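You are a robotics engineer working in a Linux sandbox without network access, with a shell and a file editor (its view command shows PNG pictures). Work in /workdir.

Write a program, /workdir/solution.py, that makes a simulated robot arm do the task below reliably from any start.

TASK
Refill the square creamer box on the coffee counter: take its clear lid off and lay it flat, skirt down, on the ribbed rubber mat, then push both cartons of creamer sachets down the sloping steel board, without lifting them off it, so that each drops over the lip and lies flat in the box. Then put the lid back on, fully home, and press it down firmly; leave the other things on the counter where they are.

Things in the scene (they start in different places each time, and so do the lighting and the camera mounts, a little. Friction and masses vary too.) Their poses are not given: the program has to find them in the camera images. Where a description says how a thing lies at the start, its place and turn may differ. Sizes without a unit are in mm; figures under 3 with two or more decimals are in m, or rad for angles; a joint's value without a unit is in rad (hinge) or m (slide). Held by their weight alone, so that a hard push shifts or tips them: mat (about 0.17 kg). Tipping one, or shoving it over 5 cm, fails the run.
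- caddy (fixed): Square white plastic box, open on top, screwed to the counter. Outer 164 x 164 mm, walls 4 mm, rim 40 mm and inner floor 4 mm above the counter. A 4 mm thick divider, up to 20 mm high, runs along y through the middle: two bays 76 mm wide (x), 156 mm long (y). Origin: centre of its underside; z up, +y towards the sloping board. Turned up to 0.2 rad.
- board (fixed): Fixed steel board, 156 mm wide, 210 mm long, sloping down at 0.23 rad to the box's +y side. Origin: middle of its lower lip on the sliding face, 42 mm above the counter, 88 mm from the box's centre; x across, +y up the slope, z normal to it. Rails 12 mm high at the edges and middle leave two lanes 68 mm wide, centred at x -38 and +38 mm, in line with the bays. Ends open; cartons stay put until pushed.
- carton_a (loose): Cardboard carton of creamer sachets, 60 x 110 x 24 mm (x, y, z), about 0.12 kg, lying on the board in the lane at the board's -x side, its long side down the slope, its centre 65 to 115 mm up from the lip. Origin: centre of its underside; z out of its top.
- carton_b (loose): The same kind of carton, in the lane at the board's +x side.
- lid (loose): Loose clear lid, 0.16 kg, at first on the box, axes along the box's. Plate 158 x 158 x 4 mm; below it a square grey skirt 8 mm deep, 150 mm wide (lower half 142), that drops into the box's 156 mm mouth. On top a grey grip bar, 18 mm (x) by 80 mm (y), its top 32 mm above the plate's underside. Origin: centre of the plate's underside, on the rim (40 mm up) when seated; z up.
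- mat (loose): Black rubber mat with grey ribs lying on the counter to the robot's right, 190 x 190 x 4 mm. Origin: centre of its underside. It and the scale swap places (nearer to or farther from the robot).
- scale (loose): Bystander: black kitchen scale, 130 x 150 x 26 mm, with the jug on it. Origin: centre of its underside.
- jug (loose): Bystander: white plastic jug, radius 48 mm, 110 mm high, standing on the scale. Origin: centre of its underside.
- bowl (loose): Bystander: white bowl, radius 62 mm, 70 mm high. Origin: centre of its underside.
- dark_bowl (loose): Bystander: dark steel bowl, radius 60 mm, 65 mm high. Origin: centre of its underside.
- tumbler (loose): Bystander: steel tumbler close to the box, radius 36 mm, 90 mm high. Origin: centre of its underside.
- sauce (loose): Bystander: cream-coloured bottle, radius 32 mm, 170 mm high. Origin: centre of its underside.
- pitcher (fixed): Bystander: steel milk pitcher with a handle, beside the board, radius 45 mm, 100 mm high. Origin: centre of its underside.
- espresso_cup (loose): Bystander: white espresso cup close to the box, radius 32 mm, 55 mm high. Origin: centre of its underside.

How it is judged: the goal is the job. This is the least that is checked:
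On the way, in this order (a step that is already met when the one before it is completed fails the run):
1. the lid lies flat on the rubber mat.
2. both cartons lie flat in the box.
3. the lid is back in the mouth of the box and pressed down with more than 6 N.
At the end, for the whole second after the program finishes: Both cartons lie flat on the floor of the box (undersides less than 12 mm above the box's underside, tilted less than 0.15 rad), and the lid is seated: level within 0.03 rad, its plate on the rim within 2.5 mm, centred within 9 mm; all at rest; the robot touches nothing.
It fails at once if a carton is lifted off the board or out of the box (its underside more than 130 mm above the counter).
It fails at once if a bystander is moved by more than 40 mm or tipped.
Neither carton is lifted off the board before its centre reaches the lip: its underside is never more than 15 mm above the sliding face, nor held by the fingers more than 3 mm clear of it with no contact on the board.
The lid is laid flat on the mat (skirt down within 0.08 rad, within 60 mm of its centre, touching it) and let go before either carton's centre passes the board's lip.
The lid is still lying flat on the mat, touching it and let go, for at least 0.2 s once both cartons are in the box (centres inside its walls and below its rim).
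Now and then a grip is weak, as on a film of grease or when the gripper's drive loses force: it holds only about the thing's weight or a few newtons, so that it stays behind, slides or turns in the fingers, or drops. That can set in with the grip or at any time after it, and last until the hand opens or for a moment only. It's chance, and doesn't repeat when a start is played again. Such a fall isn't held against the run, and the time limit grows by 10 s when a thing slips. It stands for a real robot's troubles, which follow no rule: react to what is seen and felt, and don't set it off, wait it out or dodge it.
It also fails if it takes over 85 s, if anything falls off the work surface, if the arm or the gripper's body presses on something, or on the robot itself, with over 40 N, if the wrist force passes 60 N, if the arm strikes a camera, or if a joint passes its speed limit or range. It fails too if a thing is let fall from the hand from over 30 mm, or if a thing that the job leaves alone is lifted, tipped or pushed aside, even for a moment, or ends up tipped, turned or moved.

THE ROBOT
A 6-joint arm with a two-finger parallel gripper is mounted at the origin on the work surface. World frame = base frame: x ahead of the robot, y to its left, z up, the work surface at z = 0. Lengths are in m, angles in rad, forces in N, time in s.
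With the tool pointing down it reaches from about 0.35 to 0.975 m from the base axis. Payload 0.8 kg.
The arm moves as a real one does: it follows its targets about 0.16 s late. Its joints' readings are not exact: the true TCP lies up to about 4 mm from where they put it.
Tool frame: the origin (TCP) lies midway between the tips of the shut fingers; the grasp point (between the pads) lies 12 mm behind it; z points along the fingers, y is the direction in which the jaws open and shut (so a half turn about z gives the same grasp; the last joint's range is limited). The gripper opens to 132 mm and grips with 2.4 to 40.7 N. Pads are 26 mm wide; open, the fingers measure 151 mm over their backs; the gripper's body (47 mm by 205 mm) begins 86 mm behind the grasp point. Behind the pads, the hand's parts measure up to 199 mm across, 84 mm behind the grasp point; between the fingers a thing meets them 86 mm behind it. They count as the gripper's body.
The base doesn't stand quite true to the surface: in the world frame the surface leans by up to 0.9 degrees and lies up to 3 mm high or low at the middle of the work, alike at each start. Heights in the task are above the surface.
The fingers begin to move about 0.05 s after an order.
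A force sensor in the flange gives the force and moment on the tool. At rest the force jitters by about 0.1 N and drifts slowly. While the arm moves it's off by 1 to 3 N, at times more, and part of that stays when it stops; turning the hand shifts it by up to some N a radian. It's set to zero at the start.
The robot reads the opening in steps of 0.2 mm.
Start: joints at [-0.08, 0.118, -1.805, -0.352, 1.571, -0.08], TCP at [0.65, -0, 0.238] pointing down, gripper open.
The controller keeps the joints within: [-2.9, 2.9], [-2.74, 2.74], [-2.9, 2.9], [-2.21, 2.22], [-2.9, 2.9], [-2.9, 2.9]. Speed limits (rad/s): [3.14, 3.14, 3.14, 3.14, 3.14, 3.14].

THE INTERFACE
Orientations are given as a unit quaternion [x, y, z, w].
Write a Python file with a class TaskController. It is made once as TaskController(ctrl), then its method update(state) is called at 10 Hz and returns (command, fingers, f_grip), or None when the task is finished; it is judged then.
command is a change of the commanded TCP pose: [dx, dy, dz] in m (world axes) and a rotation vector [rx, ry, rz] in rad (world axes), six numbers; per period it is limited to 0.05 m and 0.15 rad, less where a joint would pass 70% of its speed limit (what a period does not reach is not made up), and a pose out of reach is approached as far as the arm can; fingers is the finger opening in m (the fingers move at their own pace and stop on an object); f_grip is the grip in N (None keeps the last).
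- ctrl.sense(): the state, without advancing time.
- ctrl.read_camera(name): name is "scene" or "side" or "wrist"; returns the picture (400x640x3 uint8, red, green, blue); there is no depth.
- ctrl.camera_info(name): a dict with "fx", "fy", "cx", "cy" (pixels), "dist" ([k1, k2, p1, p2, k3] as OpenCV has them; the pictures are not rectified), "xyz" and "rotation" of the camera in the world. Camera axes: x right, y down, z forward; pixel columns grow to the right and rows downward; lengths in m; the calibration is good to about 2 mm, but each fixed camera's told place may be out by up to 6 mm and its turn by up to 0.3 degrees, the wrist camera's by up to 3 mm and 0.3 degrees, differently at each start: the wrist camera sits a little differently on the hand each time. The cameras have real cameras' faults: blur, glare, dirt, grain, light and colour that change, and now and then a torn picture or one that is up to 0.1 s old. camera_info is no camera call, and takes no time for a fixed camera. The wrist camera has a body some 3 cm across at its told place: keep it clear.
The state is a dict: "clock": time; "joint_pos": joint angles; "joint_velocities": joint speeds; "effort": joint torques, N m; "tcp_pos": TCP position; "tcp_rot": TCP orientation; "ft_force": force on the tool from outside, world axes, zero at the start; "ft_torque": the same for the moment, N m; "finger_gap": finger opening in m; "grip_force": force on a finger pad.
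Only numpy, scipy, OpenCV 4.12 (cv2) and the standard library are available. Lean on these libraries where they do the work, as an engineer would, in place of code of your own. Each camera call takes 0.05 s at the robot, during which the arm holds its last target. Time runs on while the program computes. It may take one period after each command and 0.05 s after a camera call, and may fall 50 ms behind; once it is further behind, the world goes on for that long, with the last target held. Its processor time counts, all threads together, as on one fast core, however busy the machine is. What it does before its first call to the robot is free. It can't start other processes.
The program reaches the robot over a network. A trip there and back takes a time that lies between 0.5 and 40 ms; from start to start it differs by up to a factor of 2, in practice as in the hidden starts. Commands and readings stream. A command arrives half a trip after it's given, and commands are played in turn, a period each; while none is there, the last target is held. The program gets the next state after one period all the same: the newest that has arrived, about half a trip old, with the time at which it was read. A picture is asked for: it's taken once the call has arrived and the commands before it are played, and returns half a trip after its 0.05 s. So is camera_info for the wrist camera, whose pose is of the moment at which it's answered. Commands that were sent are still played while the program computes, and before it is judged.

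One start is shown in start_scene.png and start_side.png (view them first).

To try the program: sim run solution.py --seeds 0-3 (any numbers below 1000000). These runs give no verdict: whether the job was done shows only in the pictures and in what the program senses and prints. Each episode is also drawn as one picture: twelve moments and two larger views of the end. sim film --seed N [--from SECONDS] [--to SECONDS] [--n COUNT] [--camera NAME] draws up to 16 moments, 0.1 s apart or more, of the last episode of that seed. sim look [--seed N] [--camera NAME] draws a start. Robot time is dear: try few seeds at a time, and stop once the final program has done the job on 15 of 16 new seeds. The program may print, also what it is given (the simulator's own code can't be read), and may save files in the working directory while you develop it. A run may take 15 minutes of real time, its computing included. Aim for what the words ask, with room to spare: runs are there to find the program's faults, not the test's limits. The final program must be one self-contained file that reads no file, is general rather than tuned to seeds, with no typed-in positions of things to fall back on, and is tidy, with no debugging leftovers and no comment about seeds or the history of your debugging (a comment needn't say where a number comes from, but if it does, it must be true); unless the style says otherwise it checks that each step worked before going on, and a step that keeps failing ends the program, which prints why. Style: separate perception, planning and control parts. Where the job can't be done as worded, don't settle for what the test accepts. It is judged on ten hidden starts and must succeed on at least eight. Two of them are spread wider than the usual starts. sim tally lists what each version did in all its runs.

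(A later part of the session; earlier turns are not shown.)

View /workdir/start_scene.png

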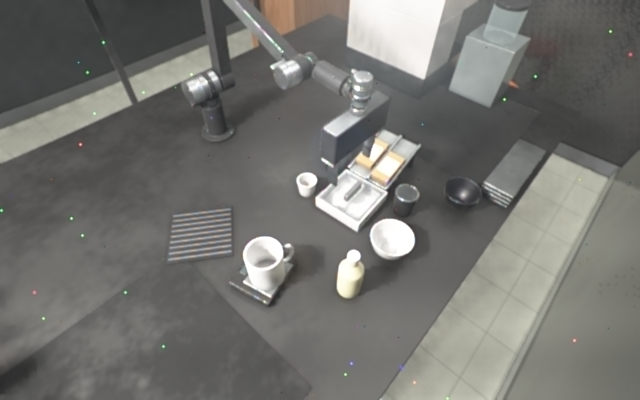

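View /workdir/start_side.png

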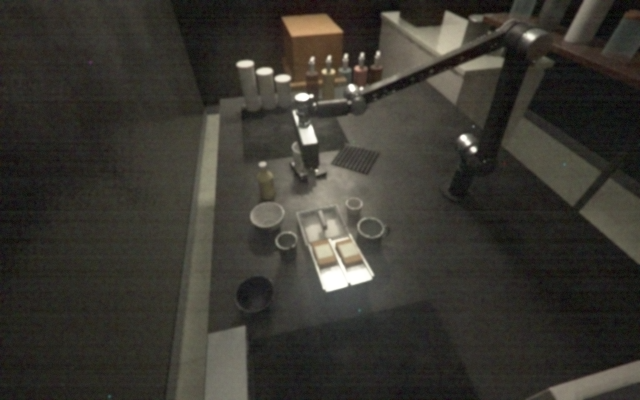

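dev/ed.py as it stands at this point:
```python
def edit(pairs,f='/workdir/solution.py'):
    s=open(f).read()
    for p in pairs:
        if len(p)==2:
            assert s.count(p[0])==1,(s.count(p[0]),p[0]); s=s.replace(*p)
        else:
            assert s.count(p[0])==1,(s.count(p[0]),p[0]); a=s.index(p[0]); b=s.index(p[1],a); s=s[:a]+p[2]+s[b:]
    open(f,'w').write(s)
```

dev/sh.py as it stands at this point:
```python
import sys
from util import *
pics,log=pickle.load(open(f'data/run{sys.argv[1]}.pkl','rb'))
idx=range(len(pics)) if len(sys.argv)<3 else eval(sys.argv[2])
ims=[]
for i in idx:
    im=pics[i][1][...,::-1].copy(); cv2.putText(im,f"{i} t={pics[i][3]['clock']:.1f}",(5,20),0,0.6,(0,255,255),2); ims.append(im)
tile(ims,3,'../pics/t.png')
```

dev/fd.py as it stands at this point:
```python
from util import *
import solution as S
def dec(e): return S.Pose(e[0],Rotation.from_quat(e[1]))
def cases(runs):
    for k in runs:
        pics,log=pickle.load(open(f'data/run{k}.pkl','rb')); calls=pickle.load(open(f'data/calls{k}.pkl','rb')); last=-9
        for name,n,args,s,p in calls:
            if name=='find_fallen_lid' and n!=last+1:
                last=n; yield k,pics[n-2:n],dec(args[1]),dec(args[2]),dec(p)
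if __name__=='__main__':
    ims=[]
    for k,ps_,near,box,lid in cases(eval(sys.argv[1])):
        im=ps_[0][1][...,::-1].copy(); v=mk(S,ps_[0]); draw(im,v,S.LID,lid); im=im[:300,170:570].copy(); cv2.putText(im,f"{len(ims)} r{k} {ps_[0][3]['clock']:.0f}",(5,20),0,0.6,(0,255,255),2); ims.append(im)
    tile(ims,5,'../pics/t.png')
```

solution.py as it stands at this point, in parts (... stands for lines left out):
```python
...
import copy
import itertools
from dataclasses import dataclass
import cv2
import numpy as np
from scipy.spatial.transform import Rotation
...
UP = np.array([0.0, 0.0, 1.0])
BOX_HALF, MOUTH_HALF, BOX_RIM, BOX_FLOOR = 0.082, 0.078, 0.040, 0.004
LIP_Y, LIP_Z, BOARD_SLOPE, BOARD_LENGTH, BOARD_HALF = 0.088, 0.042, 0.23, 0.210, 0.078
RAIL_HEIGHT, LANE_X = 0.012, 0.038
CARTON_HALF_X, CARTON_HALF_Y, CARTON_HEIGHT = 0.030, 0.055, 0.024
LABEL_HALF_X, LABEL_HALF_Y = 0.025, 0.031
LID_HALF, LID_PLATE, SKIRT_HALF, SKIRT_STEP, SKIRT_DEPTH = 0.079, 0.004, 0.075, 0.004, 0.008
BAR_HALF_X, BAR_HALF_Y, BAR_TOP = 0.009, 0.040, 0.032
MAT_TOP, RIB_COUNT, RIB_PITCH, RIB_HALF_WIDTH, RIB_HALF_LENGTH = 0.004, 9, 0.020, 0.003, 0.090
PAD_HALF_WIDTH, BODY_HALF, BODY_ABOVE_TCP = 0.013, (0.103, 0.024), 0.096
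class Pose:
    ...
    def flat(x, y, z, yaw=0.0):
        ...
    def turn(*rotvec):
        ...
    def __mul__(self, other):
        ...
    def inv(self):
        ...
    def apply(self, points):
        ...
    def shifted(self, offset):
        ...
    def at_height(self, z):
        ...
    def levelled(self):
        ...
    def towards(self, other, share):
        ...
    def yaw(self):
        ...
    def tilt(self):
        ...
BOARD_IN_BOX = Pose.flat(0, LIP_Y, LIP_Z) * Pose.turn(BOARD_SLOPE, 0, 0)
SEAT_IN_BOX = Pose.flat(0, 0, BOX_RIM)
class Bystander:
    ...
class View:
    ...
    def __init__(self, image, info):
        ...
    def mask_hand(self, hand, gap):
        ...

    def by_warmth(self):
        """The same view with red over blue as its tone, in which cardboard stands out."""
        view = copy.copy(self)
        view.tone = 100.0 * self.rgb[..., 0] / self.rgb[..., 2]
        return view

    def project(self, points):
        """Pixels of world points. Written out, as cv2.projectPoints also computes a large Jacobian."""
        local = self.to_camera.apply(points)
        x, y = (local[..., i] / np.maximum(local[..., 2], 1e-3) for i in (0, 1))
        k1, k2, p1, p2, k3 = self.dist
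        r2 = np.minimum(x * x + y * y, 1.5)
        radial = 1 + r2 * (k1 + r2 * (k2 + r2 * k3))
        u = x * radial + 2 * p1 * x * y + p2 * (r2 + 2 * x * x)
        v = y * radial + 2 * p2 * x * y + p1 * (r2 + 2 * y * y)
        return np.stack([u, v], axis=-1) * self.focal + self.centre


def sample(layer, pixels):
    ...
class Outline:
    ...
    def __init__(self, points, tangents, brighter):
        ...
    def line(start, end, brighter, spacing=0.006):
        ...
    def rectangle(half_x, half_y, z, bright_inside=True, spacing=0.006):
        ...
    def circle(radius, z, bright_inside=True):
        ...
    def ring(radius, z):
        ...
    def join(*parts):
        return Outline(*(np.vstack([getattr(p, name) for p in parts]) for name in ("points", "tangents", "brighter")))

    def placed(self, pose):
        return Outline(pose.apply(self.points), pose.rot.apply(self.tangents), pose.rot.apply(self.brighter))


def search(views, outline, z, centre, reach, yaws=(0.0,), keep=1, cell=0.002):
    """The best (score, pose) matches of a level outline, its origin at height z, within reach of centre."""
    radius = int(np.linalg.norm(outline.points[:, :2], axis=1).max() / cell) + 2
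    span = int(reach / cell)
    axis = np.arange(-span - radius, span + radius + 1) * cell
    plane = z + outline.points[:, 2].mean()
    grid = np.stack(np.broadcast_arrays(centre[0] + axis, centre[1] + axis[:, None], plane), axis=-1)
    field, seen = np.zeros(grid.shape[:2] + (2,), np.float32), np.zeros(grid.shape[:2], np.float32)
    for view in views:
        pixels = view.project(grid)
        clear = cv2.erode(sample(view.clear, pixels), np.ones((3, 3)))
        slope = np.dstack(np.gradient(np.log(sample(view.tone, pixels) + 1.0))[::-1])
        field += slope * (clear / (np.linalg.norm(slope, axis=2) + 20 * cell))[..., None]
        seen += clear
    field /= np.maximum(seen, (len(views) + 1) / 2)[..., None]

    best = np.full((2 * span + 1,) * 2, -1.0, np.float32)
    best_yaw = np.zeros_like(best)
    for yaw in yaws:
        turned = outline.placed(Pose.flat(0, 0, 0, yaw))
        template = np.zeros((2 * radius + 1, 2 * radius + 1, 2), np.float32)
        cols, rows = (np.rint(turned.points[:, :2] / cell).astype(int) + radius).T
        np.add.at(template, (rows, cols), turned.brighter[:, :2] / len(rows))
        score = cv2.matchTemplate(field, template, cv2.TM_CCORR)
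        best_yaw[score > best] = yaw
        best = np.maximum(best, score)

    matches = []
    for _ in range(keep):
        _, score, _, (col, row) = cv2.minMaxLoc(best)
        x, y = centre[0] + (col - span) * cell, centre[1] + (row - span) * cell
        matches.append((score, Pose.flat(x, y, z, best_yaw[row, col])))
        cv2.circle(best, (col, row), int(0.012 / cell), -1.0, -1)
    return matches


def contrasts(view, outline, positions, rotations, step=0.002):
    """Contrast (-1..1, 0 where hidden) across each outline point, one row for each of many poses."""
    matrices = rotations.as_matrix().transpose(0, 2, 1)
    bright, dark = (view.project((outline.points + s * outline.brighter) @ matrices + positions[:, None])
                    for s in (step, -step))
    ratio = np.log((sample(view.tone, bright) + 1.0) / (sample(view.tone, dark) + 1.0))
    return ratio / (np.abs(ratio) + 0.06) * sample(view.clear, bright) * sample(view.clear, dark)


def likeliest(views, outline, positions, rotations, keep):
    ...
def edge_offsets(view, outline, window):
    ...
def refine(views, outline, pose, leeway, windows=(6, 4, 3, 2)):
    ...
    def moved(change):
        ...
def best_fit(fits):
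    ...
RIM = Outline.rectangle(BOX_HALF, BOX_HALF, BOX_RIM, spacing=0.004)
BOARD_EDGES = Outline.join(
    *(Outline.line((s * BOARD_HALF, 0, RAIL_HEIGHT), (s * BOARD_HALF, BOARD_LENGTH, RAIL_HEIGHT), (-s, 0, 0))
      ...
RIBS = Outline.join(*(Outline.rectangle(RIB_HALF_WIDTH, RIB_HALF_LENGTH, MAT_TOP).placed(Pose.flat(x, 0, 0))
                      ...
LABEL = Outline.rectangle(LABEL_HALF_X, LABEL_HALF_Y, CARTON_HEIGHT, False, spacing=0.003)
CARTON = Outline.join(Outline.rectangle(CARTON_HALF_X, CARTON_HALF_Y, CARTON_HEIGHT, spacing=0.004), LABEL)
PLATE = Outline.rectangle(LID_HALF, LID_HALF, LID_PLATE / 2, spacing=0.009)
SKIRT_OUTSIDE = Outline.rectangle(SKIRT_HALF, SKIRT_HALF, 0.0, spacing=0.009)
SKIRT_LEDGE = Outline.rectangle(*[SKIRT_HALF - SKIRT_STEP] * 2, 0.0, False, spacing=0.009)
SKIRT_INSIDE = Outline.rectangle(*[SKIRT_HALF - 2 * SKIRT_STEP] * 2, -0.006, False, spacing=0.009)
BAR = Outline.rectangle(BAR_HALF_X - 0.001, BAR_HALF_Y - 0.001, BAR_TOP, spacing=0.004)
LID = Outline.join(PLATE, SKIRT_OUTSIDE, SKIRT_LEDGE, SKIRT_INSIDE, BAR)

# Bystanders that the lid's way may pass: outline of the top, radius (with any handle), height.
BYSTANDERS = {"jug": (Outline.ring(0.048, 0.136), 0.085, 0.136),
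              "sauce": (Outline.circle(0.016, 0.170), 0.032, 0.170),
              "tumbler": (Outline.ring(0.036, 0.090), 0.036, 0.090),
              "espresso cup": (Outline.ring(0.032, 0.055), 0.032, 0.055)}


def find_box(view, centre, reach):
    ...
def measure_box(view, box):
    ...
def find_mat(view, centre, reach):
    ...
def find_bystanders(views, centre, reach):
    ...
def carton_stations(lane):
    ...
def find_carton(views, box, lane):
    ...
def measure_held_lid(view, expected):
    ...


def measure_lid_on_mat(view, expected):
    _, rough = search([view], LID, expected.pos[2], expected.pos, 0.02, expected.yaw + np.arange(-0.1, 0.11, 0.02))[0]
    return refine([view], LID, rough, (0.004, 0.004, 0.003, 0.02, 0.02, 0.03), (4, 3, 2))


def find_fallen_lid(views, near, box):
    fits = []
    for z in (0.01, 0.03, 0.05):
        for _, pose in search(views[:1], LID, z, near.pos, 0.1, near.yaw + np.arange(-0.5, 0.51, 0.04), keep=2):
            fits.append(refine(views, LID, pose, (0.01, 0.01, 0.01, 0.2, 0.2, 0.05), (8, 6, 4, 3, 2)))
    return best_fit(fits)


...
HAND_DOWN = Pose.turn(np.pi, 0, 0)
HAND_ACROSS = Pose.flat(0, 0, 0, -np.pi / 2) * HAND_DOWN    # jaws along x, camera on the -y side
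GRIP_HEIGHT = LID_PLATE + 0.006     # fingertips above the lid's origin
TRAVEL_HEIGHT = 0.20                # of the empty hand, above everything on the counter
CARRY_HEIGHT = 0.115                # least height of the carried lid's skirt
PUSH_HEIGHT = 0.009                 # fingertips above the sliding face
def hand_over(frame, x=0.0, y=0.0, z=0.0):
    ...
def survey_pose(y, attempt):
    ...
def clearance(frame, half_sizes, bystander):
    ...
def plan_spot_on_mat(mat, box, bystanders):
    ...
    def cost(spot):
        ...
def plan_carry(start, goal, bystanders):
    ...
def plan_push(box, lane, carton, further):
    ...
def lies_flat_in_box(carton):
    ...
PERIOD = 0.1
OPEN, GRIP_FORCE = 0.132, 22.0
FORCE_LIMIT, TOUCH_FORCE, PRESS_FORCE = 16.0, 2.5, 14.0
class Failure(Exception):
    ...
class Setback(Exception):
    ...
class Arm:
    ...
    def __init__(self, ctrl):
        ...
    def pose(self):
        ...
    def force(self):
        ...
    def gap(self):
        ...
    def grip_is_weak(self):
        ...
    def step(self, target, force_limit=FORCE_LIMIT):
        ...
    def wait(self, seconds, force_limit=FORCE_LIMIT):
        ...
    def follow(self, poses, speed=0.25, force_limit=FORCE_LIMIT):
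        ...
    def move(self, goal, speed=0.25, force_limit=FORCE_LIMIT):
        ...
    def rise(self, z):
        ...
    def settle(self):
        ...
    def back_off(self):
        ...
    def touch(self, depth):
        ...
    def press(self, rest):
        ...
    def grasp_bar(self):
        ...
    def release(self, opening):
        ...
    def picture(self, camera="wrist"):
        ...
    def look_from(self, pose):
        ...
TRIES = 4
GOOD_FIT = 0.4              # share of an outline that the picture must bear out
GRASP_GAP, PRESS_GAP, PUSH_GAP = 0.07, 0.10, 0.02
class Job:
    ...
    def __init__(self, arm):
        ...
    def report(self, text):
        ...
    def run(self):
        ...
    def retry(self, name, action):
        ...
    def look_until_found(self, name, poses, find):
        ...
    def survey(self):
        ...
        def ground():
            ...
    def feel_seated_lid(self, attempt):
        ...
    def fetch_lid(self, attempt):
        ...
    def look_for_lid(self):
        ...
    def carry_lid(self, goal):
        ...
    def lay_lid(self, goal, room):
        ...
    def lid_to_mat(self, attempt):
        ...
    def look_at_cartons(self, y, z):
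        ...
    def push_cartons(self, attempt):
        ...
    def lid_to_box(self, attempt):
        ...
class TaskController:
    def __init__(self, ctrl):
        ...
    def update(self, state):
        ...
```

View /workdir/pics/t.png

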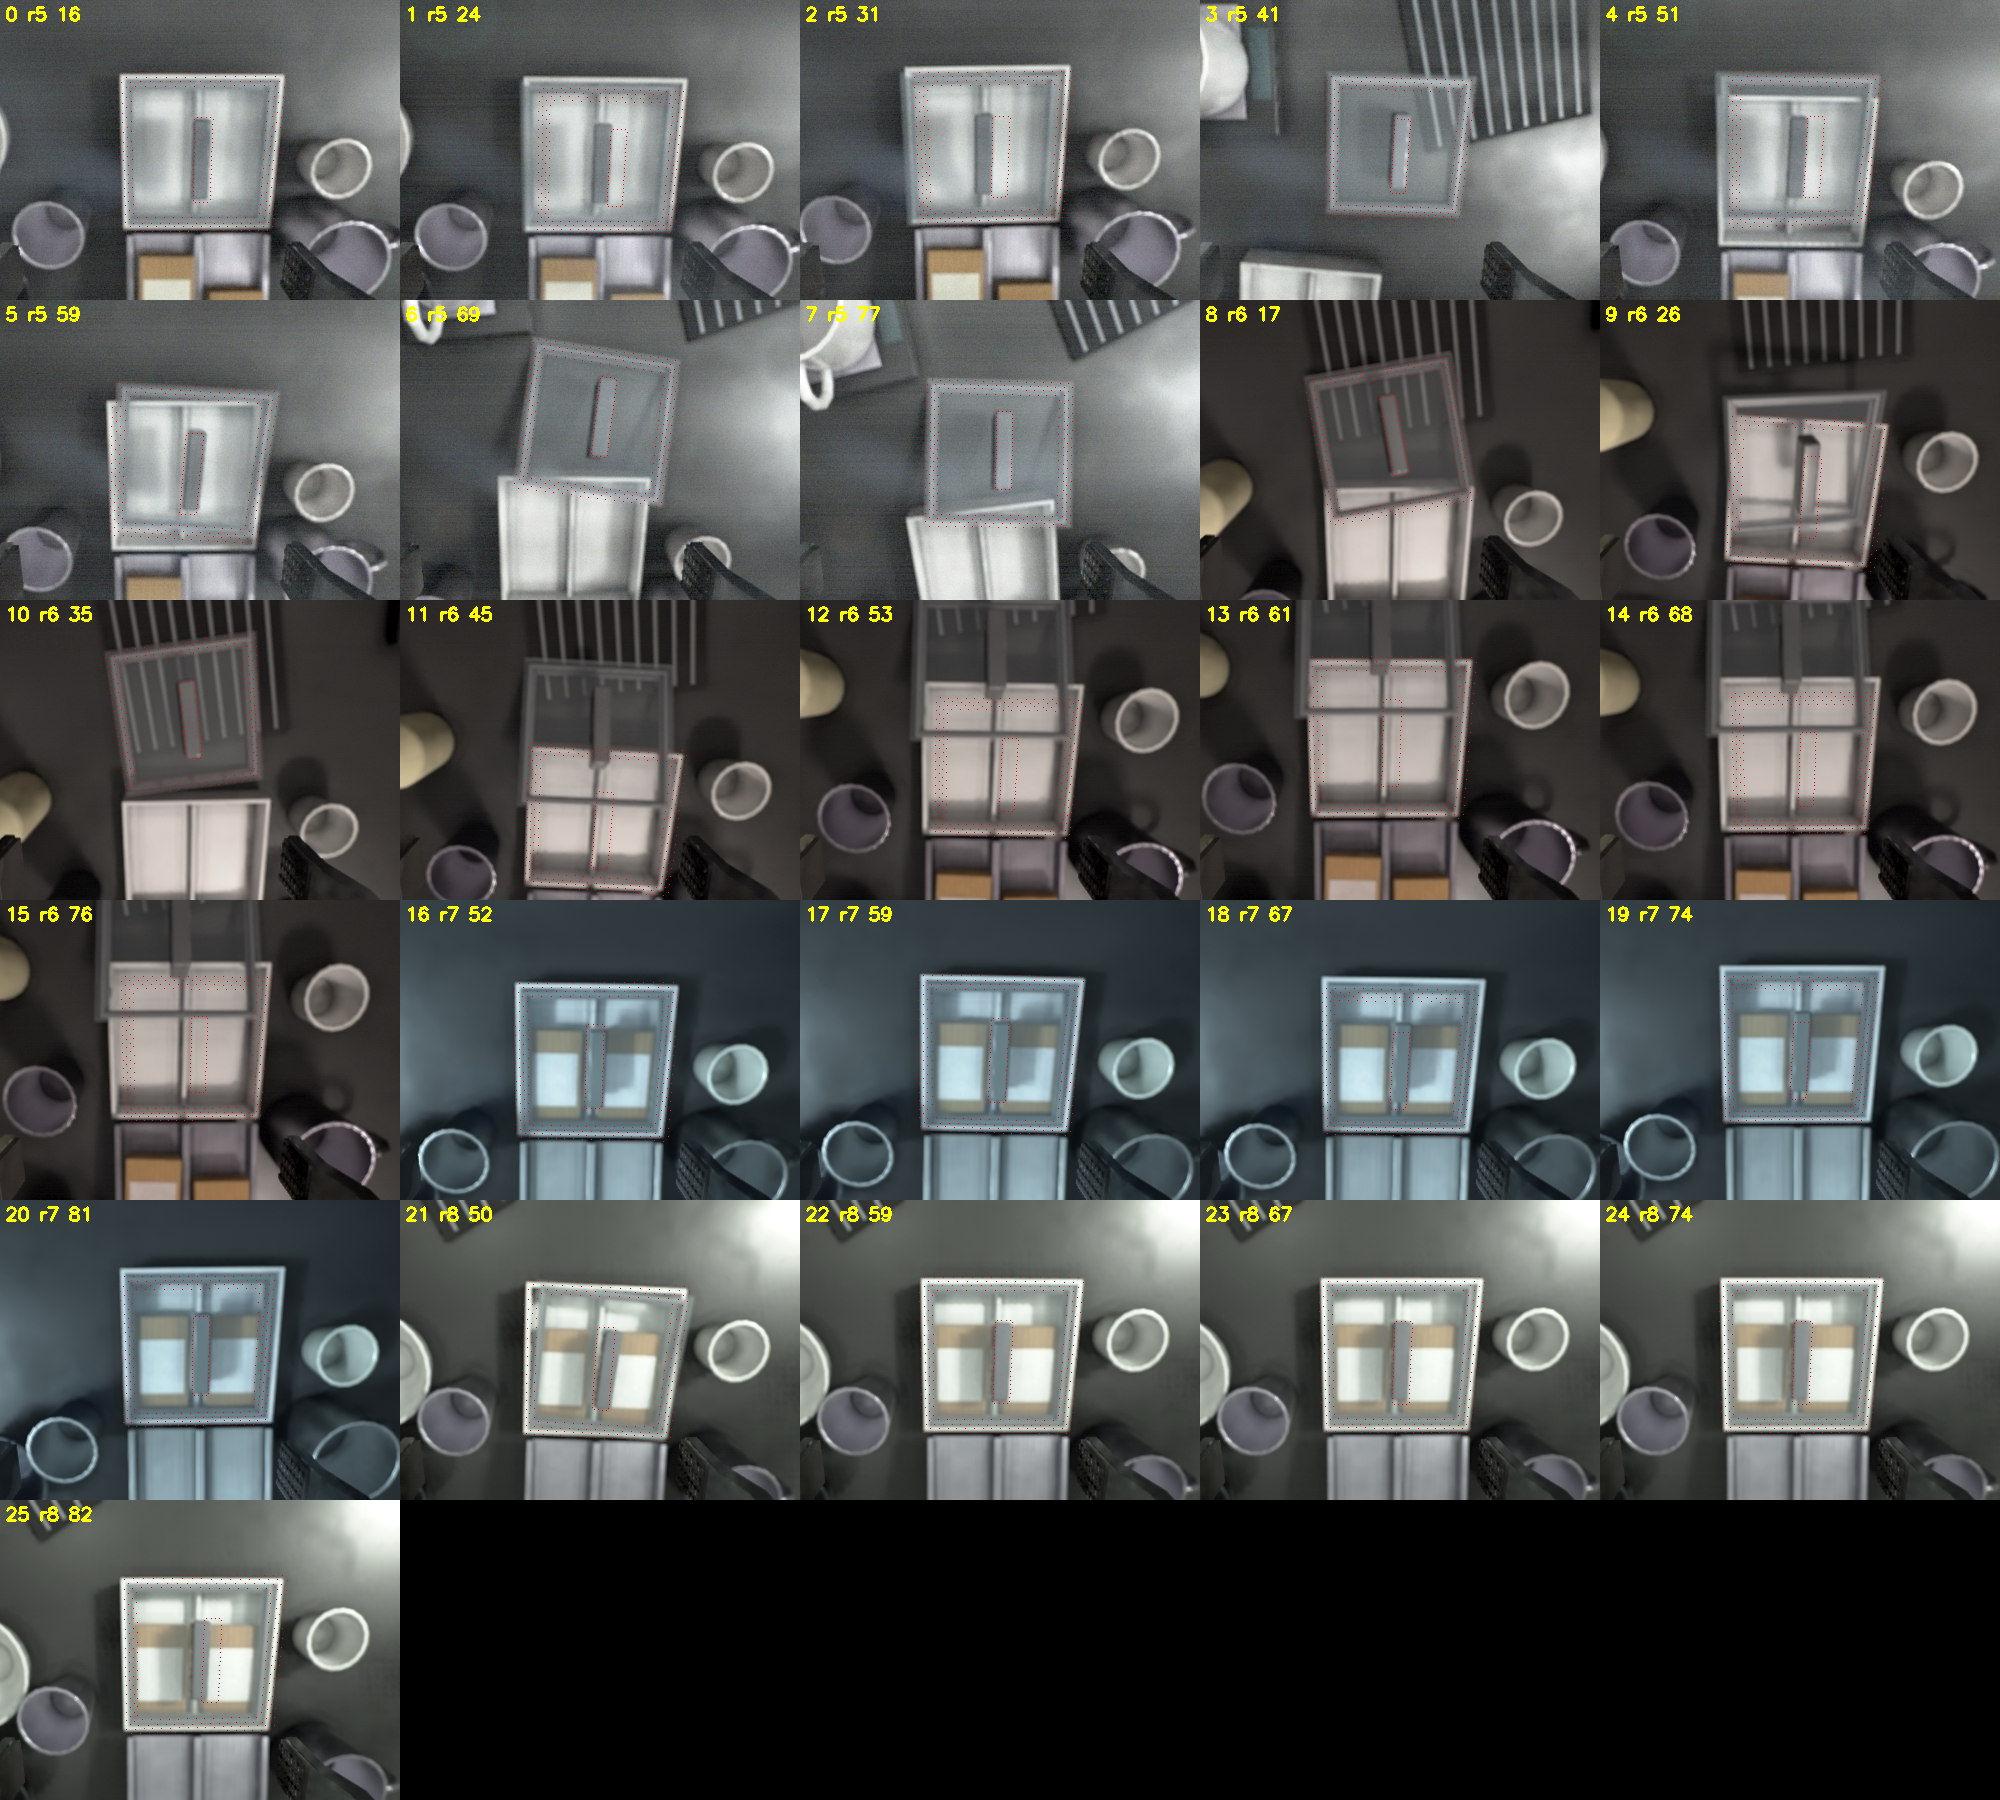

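```bash
cd /workdir/dev; python3 - <<'E'
from ed import edit
edit([
('    def project(self, points):','''    def against_box(self, box):
        """The same view with the white box's tones reversed, so that the grey lid is brighter than all behind it."""
        def silhouette(half, heights):
            corners = box.apply(list(itertools.product((-half, half), (-half, half), heights)))
            return cv2.convexHull(np.rint(self.project(corners)).astype(np.int32))

        view = copy.copy(self)
        whole = silhouette(BOX_HALF, (0.0, BOX_RIM))
        red = self.rgb[..., 0]
        view.tone = np.where(cv2.fillConvexPoly(np.zeros_like(red), whole, 1.0) > 0, 150.0 ** 2 / red, red)
        view.clear = cv2.polylines(self.clear.copy(), [whole, silhouette(BOX_HALF, (BOX_RIM,))], True, 0.0, 5)
        return view

    def project(self, points):'''),
('def search(views','    best = np.full','''def edge_field(views, centre, cells, z, cell):
    """The pictures' edges on a level grid at height z: vectors to the brighter side, of length 1 at most."""
    axis = np.arange(-cells, cells + 1) * cell
    grid = np.stack(np.broadcast_arrays(centre[0] + axis, centre[1] + axis[:, None], z), axis=-1)
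    field, seen = np.zeros(grid.shape[:2] + (2,), np.float32), np.zeros(grid.shape[:2], np.float32)
    for view in views:
        pixels = view.project(grid)
        clear = cv2.erode(sample(view.clear, pixels), np.ones((3, 3)))
        slope = np.dstack(np.gradient(np.log(sample(view.tone, pixels) + 1.0))[::-1])
        field += slope * (clear / (np.linalg.norm(slope, axis=2) + 20 * cell))[..., None]
        seen += clear
    return field / np.maximum(seen, (len(views) + 1) / 2)[..., None]


def search(views, outline, z, centre, reach, yaws=(0.0,), keep=1, cell=0.002):
    """The best (score, pose) matches of a level outline, its origin at height z, within reach of centre."""
    radius = int(np.linalg.norm(outline.points[:, :2], axis=1).max() / cell) + 2
    span = int(reach / cell)
    field = edge_field(views, centre, span + radius, z + outline.points[:, 2].mean(), cell)
'''),
('def contrasts(','''def search_tilted(views, outline, stances, centre, reach, cell=0.003, layer=0.005):
    """For each stance of an outline (its height and turn), the best (score, pose) within reach of centre."""
    radius = int(np.linalg.norm(outline.points, axis=1).max() / cell) + 2
    span = int(reach / cell)
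    heights = np.arange(0.0, 0.13, layer)
    volume = np.array([edge_field(views, centre, span + radius, z, cell) for z in heights])
    windows = np.lib.stride_tricks.sliding_window_view(np.moveaxis(volume, 3, 1).copy(), (2 * span + 1,) * 2, (2, 3))
    matches = []
    for stance in stances:
        placed = outline.placed(stance)
        cols, rows = (np.rint(placed.points[:, :2] / cell).astype(int) + radius).T
        layers = np.clip(np.rint(placed.points[:, 2] / layer).astype(int), 0, len(heights) - 1)
        scores = np.tensordot(placed.brighter[:, :2].astype(np.float32), windows[layers, :, rows, cols], 2)
        _, score, _, (col, row) = cv2.minMaxLoc(scores / len(rows))
        shift = (centre[0] + (col - span) * cell, centre[1] + (row - span) * cell, 0.0)
        matches.append((score, stance.shifted(shift)))
    return matches


def contrasts('''),
('# Bystanders that the lid','''LID_SILHOUETTE = Outline.join(SKIRT_OUTSIDE, SKIRT_INSIDE, BAR)

# Bystanders that the lid'''),
('def find_fallen_lid','# -------','''def lid_stances(yaw):
    """How a fallen lid may lie: flat, or leaning with its low edge on the counter or on the box."""
    leans = [(0.0, 0.0)] + [lean for angle in (-0.5, -0.37, -0.25, -0.12, 0.12, 0.25, 0.37, 0.5)
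                            for lean in ((angle, 0.0), (0.0, angle))]
    leans += list(itertools.product((-0.18, 0.18), repeat=2))
    for lean in leans:
        rise = SKIRT_HALF * np.abs(np.sin(lean)).sum()
        for z in (0.011 + rise, 0.030 + rise, 0.043 + rise):
            if z < 0.062:
                for turn in np.arange(-0.42, 0.43, 0.06):
                    yield Pose.flat(0, 0, z, yaw + turn) * Pose.turn(*lean, 0.0)


def find_fallen_lid(views, near, box):
    views = [view.against_box(box) for view in views]
    matches = search_tilted(views, LID_SILHOUETTE, lid_stances(near.yaw), near.pos, 0.085)
    matches.sort(key=lambda match: -match[0])
    return best_fit(refine(views, LID_SILHOUETTE, pose, (0.005, 0.005, 0.006, 0.08, 0.08, 0.04), (5, 4, 3, 2))
                    for _, pose in matches[:10])


'''),
])
E
cat > fd2.py <<'E'
from fd import *
import time
ims=[]
for k,ps_,near,box,old in cases(eval(sys.argv[1])):
    vs=[mk(S,p) for p in ps_]
    if k==6 and ps_[0][3]['clock']>50: near=near.shifted((0,-0.04,0))
    t=time.process_time(); s,lid=S.find_fallen_lid(vs,near,box); t=time.process_time()-t
    print(len(ims),round(s,2),ps(box.inv()*lid),round(t,2))
    im=ps_[0][1][...,::-1].copy(); draw(im,vs[0],S.LID_SILHOUETTE,lid); im=im[:300,170:570].copy(); cv2.putText(im,f"{len(ims)} r{k} {s:.2f}",(5,20),0,0.6,(0,255,255),2); ims.append(im)
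tile(ims,5,'../pics/t.png')
E
OMP_NUM_THREADS=1 python3 fd2.py 5,6,7,8
```

View /workdir/pics/t.png

```text
0 0.65 [ 4.9 -0.8 32.2] [-0.027 -0.058  0.004] 0.28
1 0.63 [ 7.8 -0.2 34.5] [-0.022 -0.083  0.001] 0.29
2 0.55 [ 7.5  2.7 40. ] [ 0.026 -0.026 -0.003] 0.28
3 0.74 [ -86.1 -225.7   12.5] [-0.021  0.01   0.071] 0.28
4 0.66 [  4.2 -25.2  36.8] [-0.047 -0.044 -0.003] 0.29
5 0.57 [ -4.5 -17.6  43.1] [-0.043  0.009 -0.059] 0.28
6 0.79 [ -24.4 -137.6   24.9] [ 0.283 -0.016 -0.128] 0.28
7 0.76 [ -28.9 -137.9   24.6] [ 0.27  -0.016 -0.154] 0.28
8 0.82 [   9.7 -133.8   30.4] [ 0.249 -0.042  0.152] 0.28
9 0.52 [ 12.6 -29.1  12.1] [-0.06  -0.029  0.107] 0.28
10 0.86 [   8.2 -168.9    9.7] [-0.01  -0.008  0.11 ] 0.28
11 0.8 [ 11.6 -99.2  37.5] [ 0.447 -0.005 -0.   ] 0.28
12 0.76 [ 11.4 -99.2  37.4] [ 0.435 -0.007 -0.002] 0.28
13 0.85 [ 11.3 -99.7  36.9] [ 0.428 -0.01  -0.005] 0.28
14 0.88 [ 11.4 -99.7  36.9] [ 0.415 -0.008 -0.005] 0.28
15 0.86 [ 11.4 -99.3  36.8] [ 0.43  -0.009 -0.003] 0.29
16 0.54 [-3.3 -0.6 31. ] [-0.031  0.034  0.014] 0.29
17 0.53 [-0.2 -1.9 34.2] [-0.037  0.05   0.004] 0.28
18 0.54 [ 2.3 -1.4 31.9] [-0.026 -0.037 -0.011] 0.28
19 0.55 [ 0.1 -0.8 34.2] [-0.032  0.052  0.002] 0.28
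20 0.55 [ 0.6 -0.8 35.2] [-0.036  0.052  0.003] 0.29
21 0.5 [-1.4 -2.7 38.1] [-0.072 -0.002 -0.07 ] 0.29
22 0.5 [ 2.9  2.7 32.8] [-0.209 -0.003 -0.002] 0.29
23 0.44 [ 4.9 -1.5 30.7] [-0.01  -0.043  0.008] 0.29
24 0.46 [ 5.5 -0.1 33.9] [ 0.069 -0.063 -0.021] 0.29
25 0.5 [ 5.  -2.8 29.8] [-0.034 -0.039  0.008] 0.29
```

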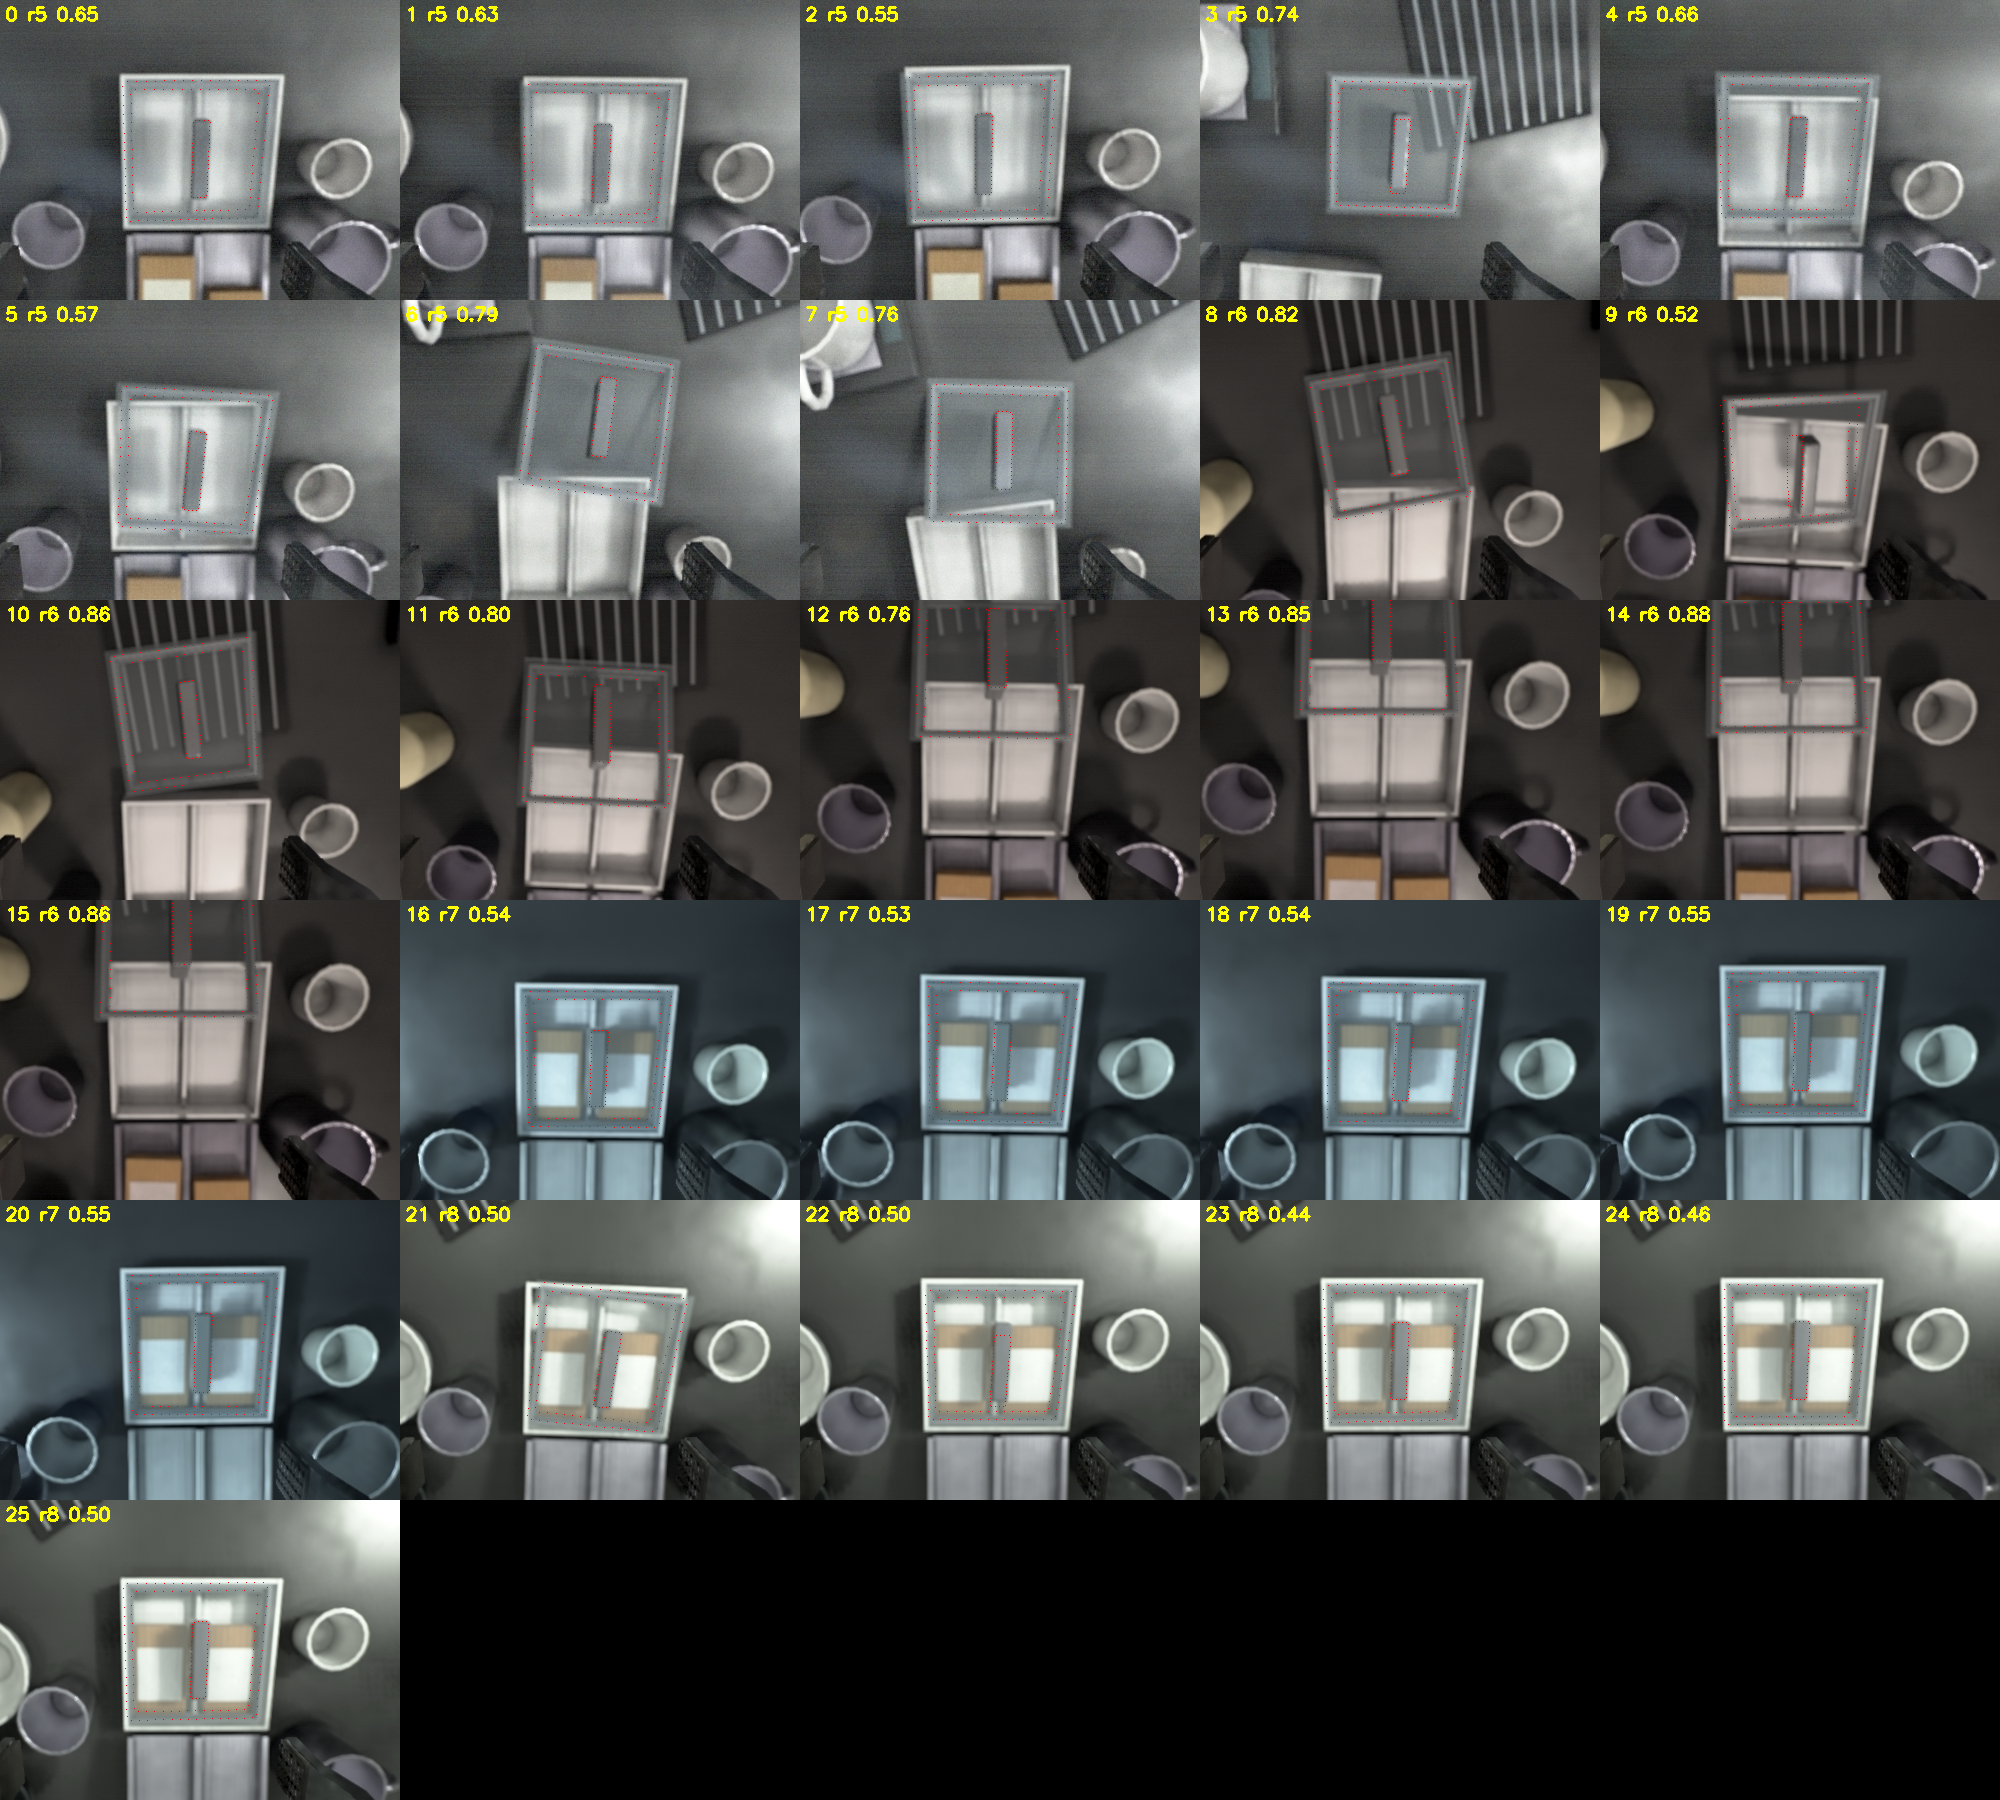

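```bash
cd /workdir/dev; cat > held.py <<'E'
from fd import *
ih=(S.Pose.flat(0,0,S.GRIP_HEIGHT)*S.HAND_ACROSS).inv()
L=[(0,5),(0,6),(0,7),(0,8),(0,18)]
for k in (1,2,3,4,7,8)+tuple(eval(sys.argv[1])):
    pics,log=pickle.load(open(f'data/run{k}.pkl','rb'))
    L+=[(k,i) for i,p in enumerate(pics) if p[0]=='wrist' and abs(p[3]['finger_gap']-.018)<.001]
ims=[]
for k,i in L:
    pics,log=pickle.load(open(f'data/run{k}.pkl','rb')); v=mk(S,pics[i])
    s,p=S.measure_held_lid(v,v.hand*ih); print(k,i,round(s,2),ps(ih.inv()*v.hand.inv()*p))
    im=pics[i][1][...,::-1].copy(); draw(im,v,S.LID,p); im=im[60:400,100:560].copy(); cv2.putText(im,f"r{k} {i} {s:.2f}",(5,20),0,0.6,(0,255,255),2); ims.append(im)
tile(ims[-16:],4,'../pics/t.png')
E
python3 held.py []
```

View /workdir/pics/t.png

```text
0 5 0.43 [-0.7 -4.7  3.4] [ 0.001  0.001 -0.003]
0 6 0.65 [-0.5 -0.8  4. ] [-0.018 -0.    -0.002]
0 7 0.66 [-0.6 -0.8  4.7] [-0.016 -0.    -0.002]
0 8 0.64 [-0.5 -0.7  5. ] [-0.008  0.    -0.002]
0 18 0.51 [-0.8 -6.6  4.1] [-0.007  0.     0.   ]
1 5 0.65 [ 1.5 -0.4  2.4] [-0.014 -0.    -0.   ]
1 9 0.7 [1.7 0.9 2.9] [-0.014  0.    -0.001]
2 5 0.64 [-1.   0.3  2.5] [-0.019  0.     0.   ]
2 9 0.65 [-1.3  0.5  4.2] [-0.016  0.    -0.   ]
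3 5 0.6 [ 2.8 -1.6  4.2] [-0.024  0.     0.001]
4 5 0.68 [-2.8  0.3 -4. ] [-0.01  -0.001  0.003]
4 11 0.66 [0.1 0.  3.7] [-0.024  0.     0.001]
7 5 0.61 [ 0.7 -0.7  1.4] [ 0.007 -0.     0.001]
8 5 0.63 [-3.5 -0.6  6.7] [ 0.006 -0.    -0.   ]
```

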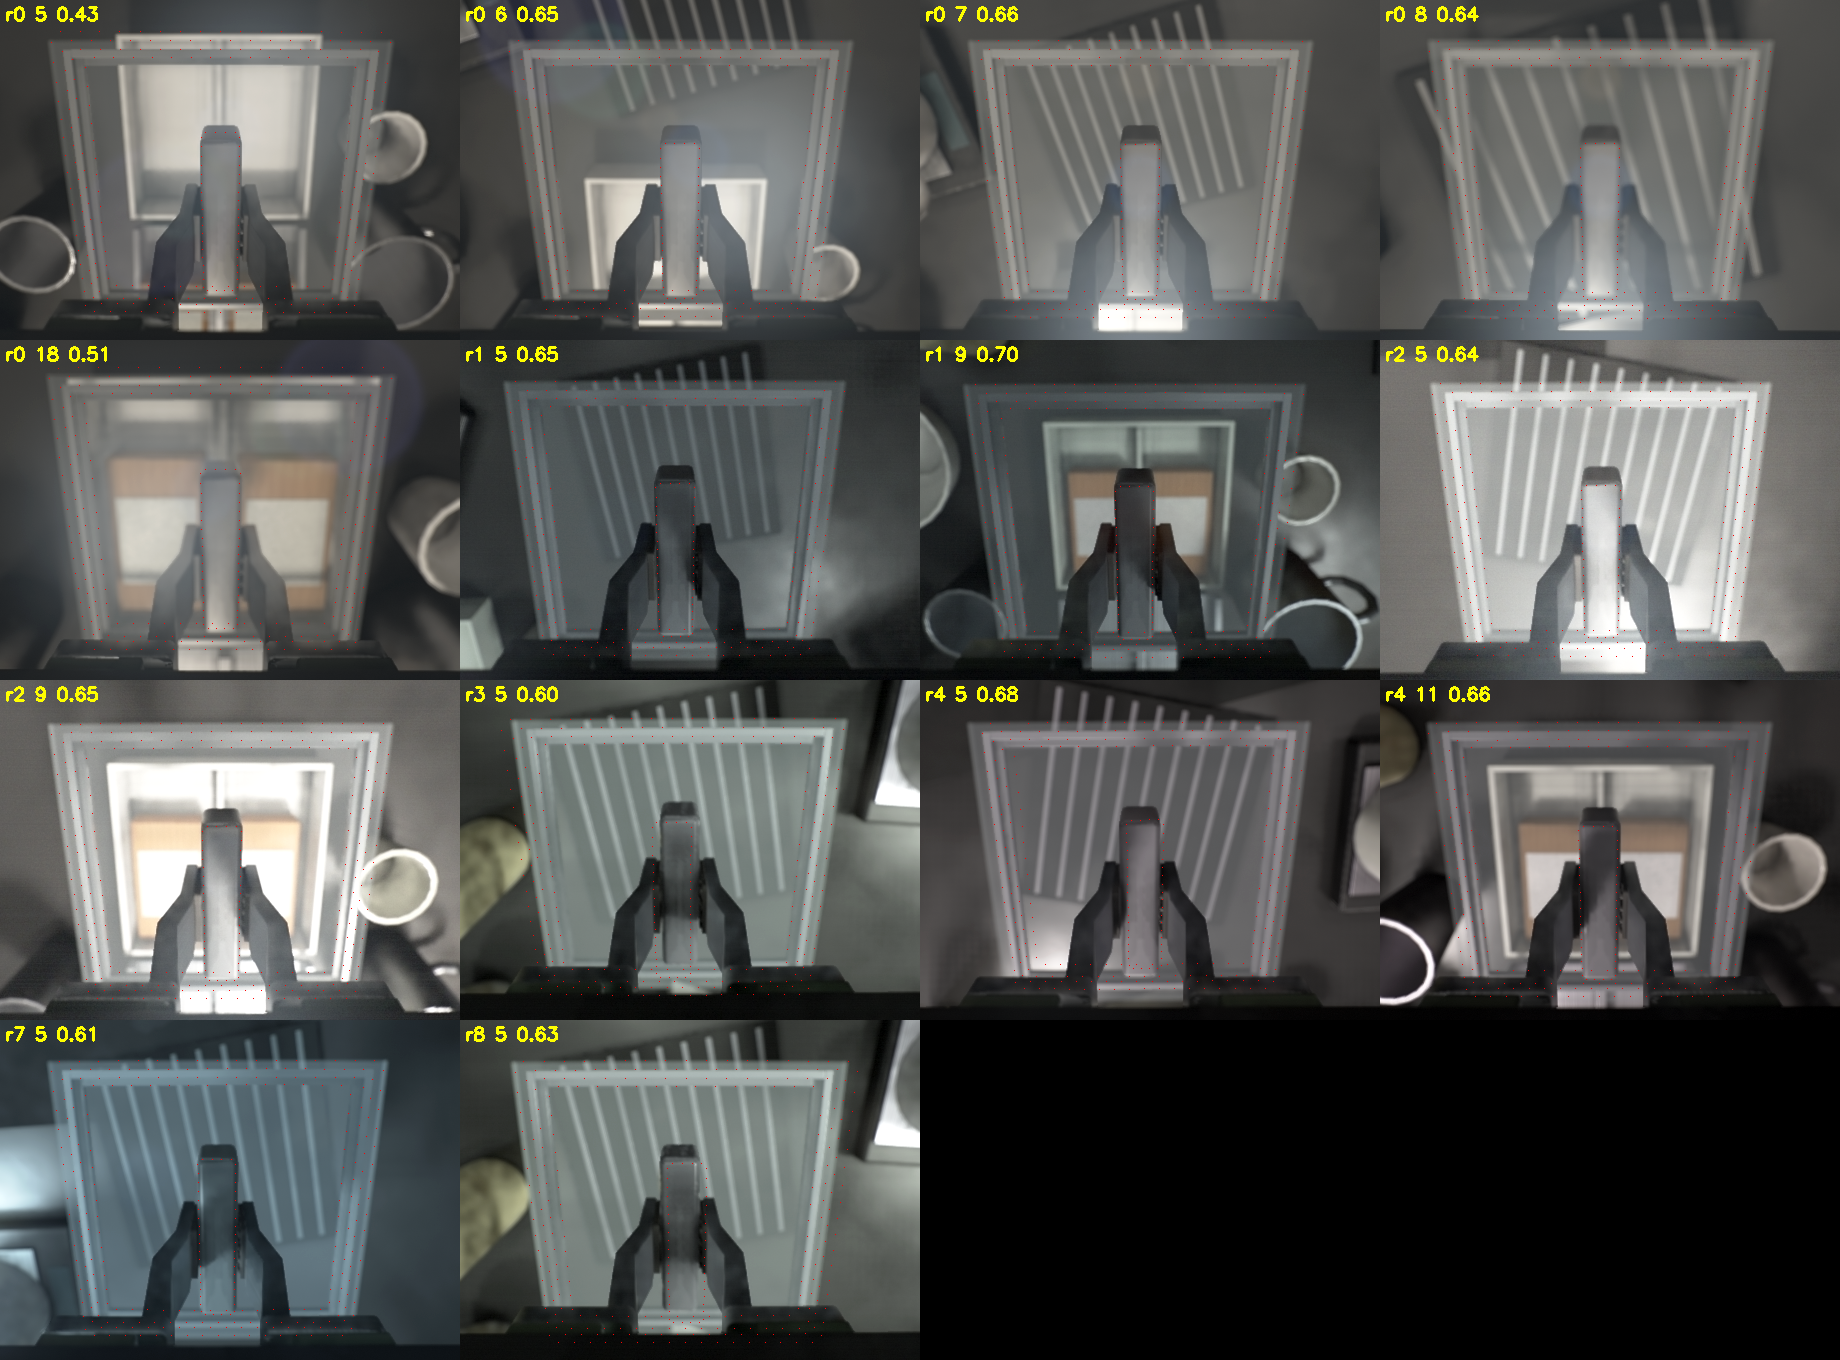

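```bash
cd /workdir/dev; cat > prof.py <<'E'
from fd import *
ih=(S.Pose.flat(0,0,S.GRIP_HEIGHT)*S.HAND_ACROSS).inv()
img=np.full((900,1500,3),255,'u1')
r=np.arange(0.056,0.090,0.0002)
for j,(k,i) in enumerate([(0,7),(1,5),(1,9),(2,5),(2,9),(4,11),(7,5)]):
    pics,log=pickle.load(open(f'data/run{k}.pkl','rb')); v=mk(S,pics[i]); s,p=S.measure_held_lid(v,v.hand*ih)
    t=np.linspace(-.05,.04,40); R_,T=np.meshgrid(r,t)
    for c,P in enumerate([np.dstack([R_,T,0*T]),np.dstack([-R_,T,0*T]),np.dstack([T,-R_,0*T])]):
        pr=np.log(np.median(S.sample(v.tone,v.project(p.apply(P))),axis=0)); pr-=pr[-5]
        cv2.polylines(img,[np.c_[c*500+(r-r[0])*14000,130+j*120-pr*200].astype('i4')],False,(200,0,0),2)
for c in range(3):
    for m in (63,67,71,75,79,83):
        x=int(c*500+(m/1000-r[0])*14000); cv2.line(img,(x,20),(x,900),(0,0,255)); cv2.putText(img,str(m),(x-8,15),0,.5,(0,0,0))
cv2.imwrite('../pics/t.png',img)
E
python3 prof.py
```

View /workdir/pics/t.png

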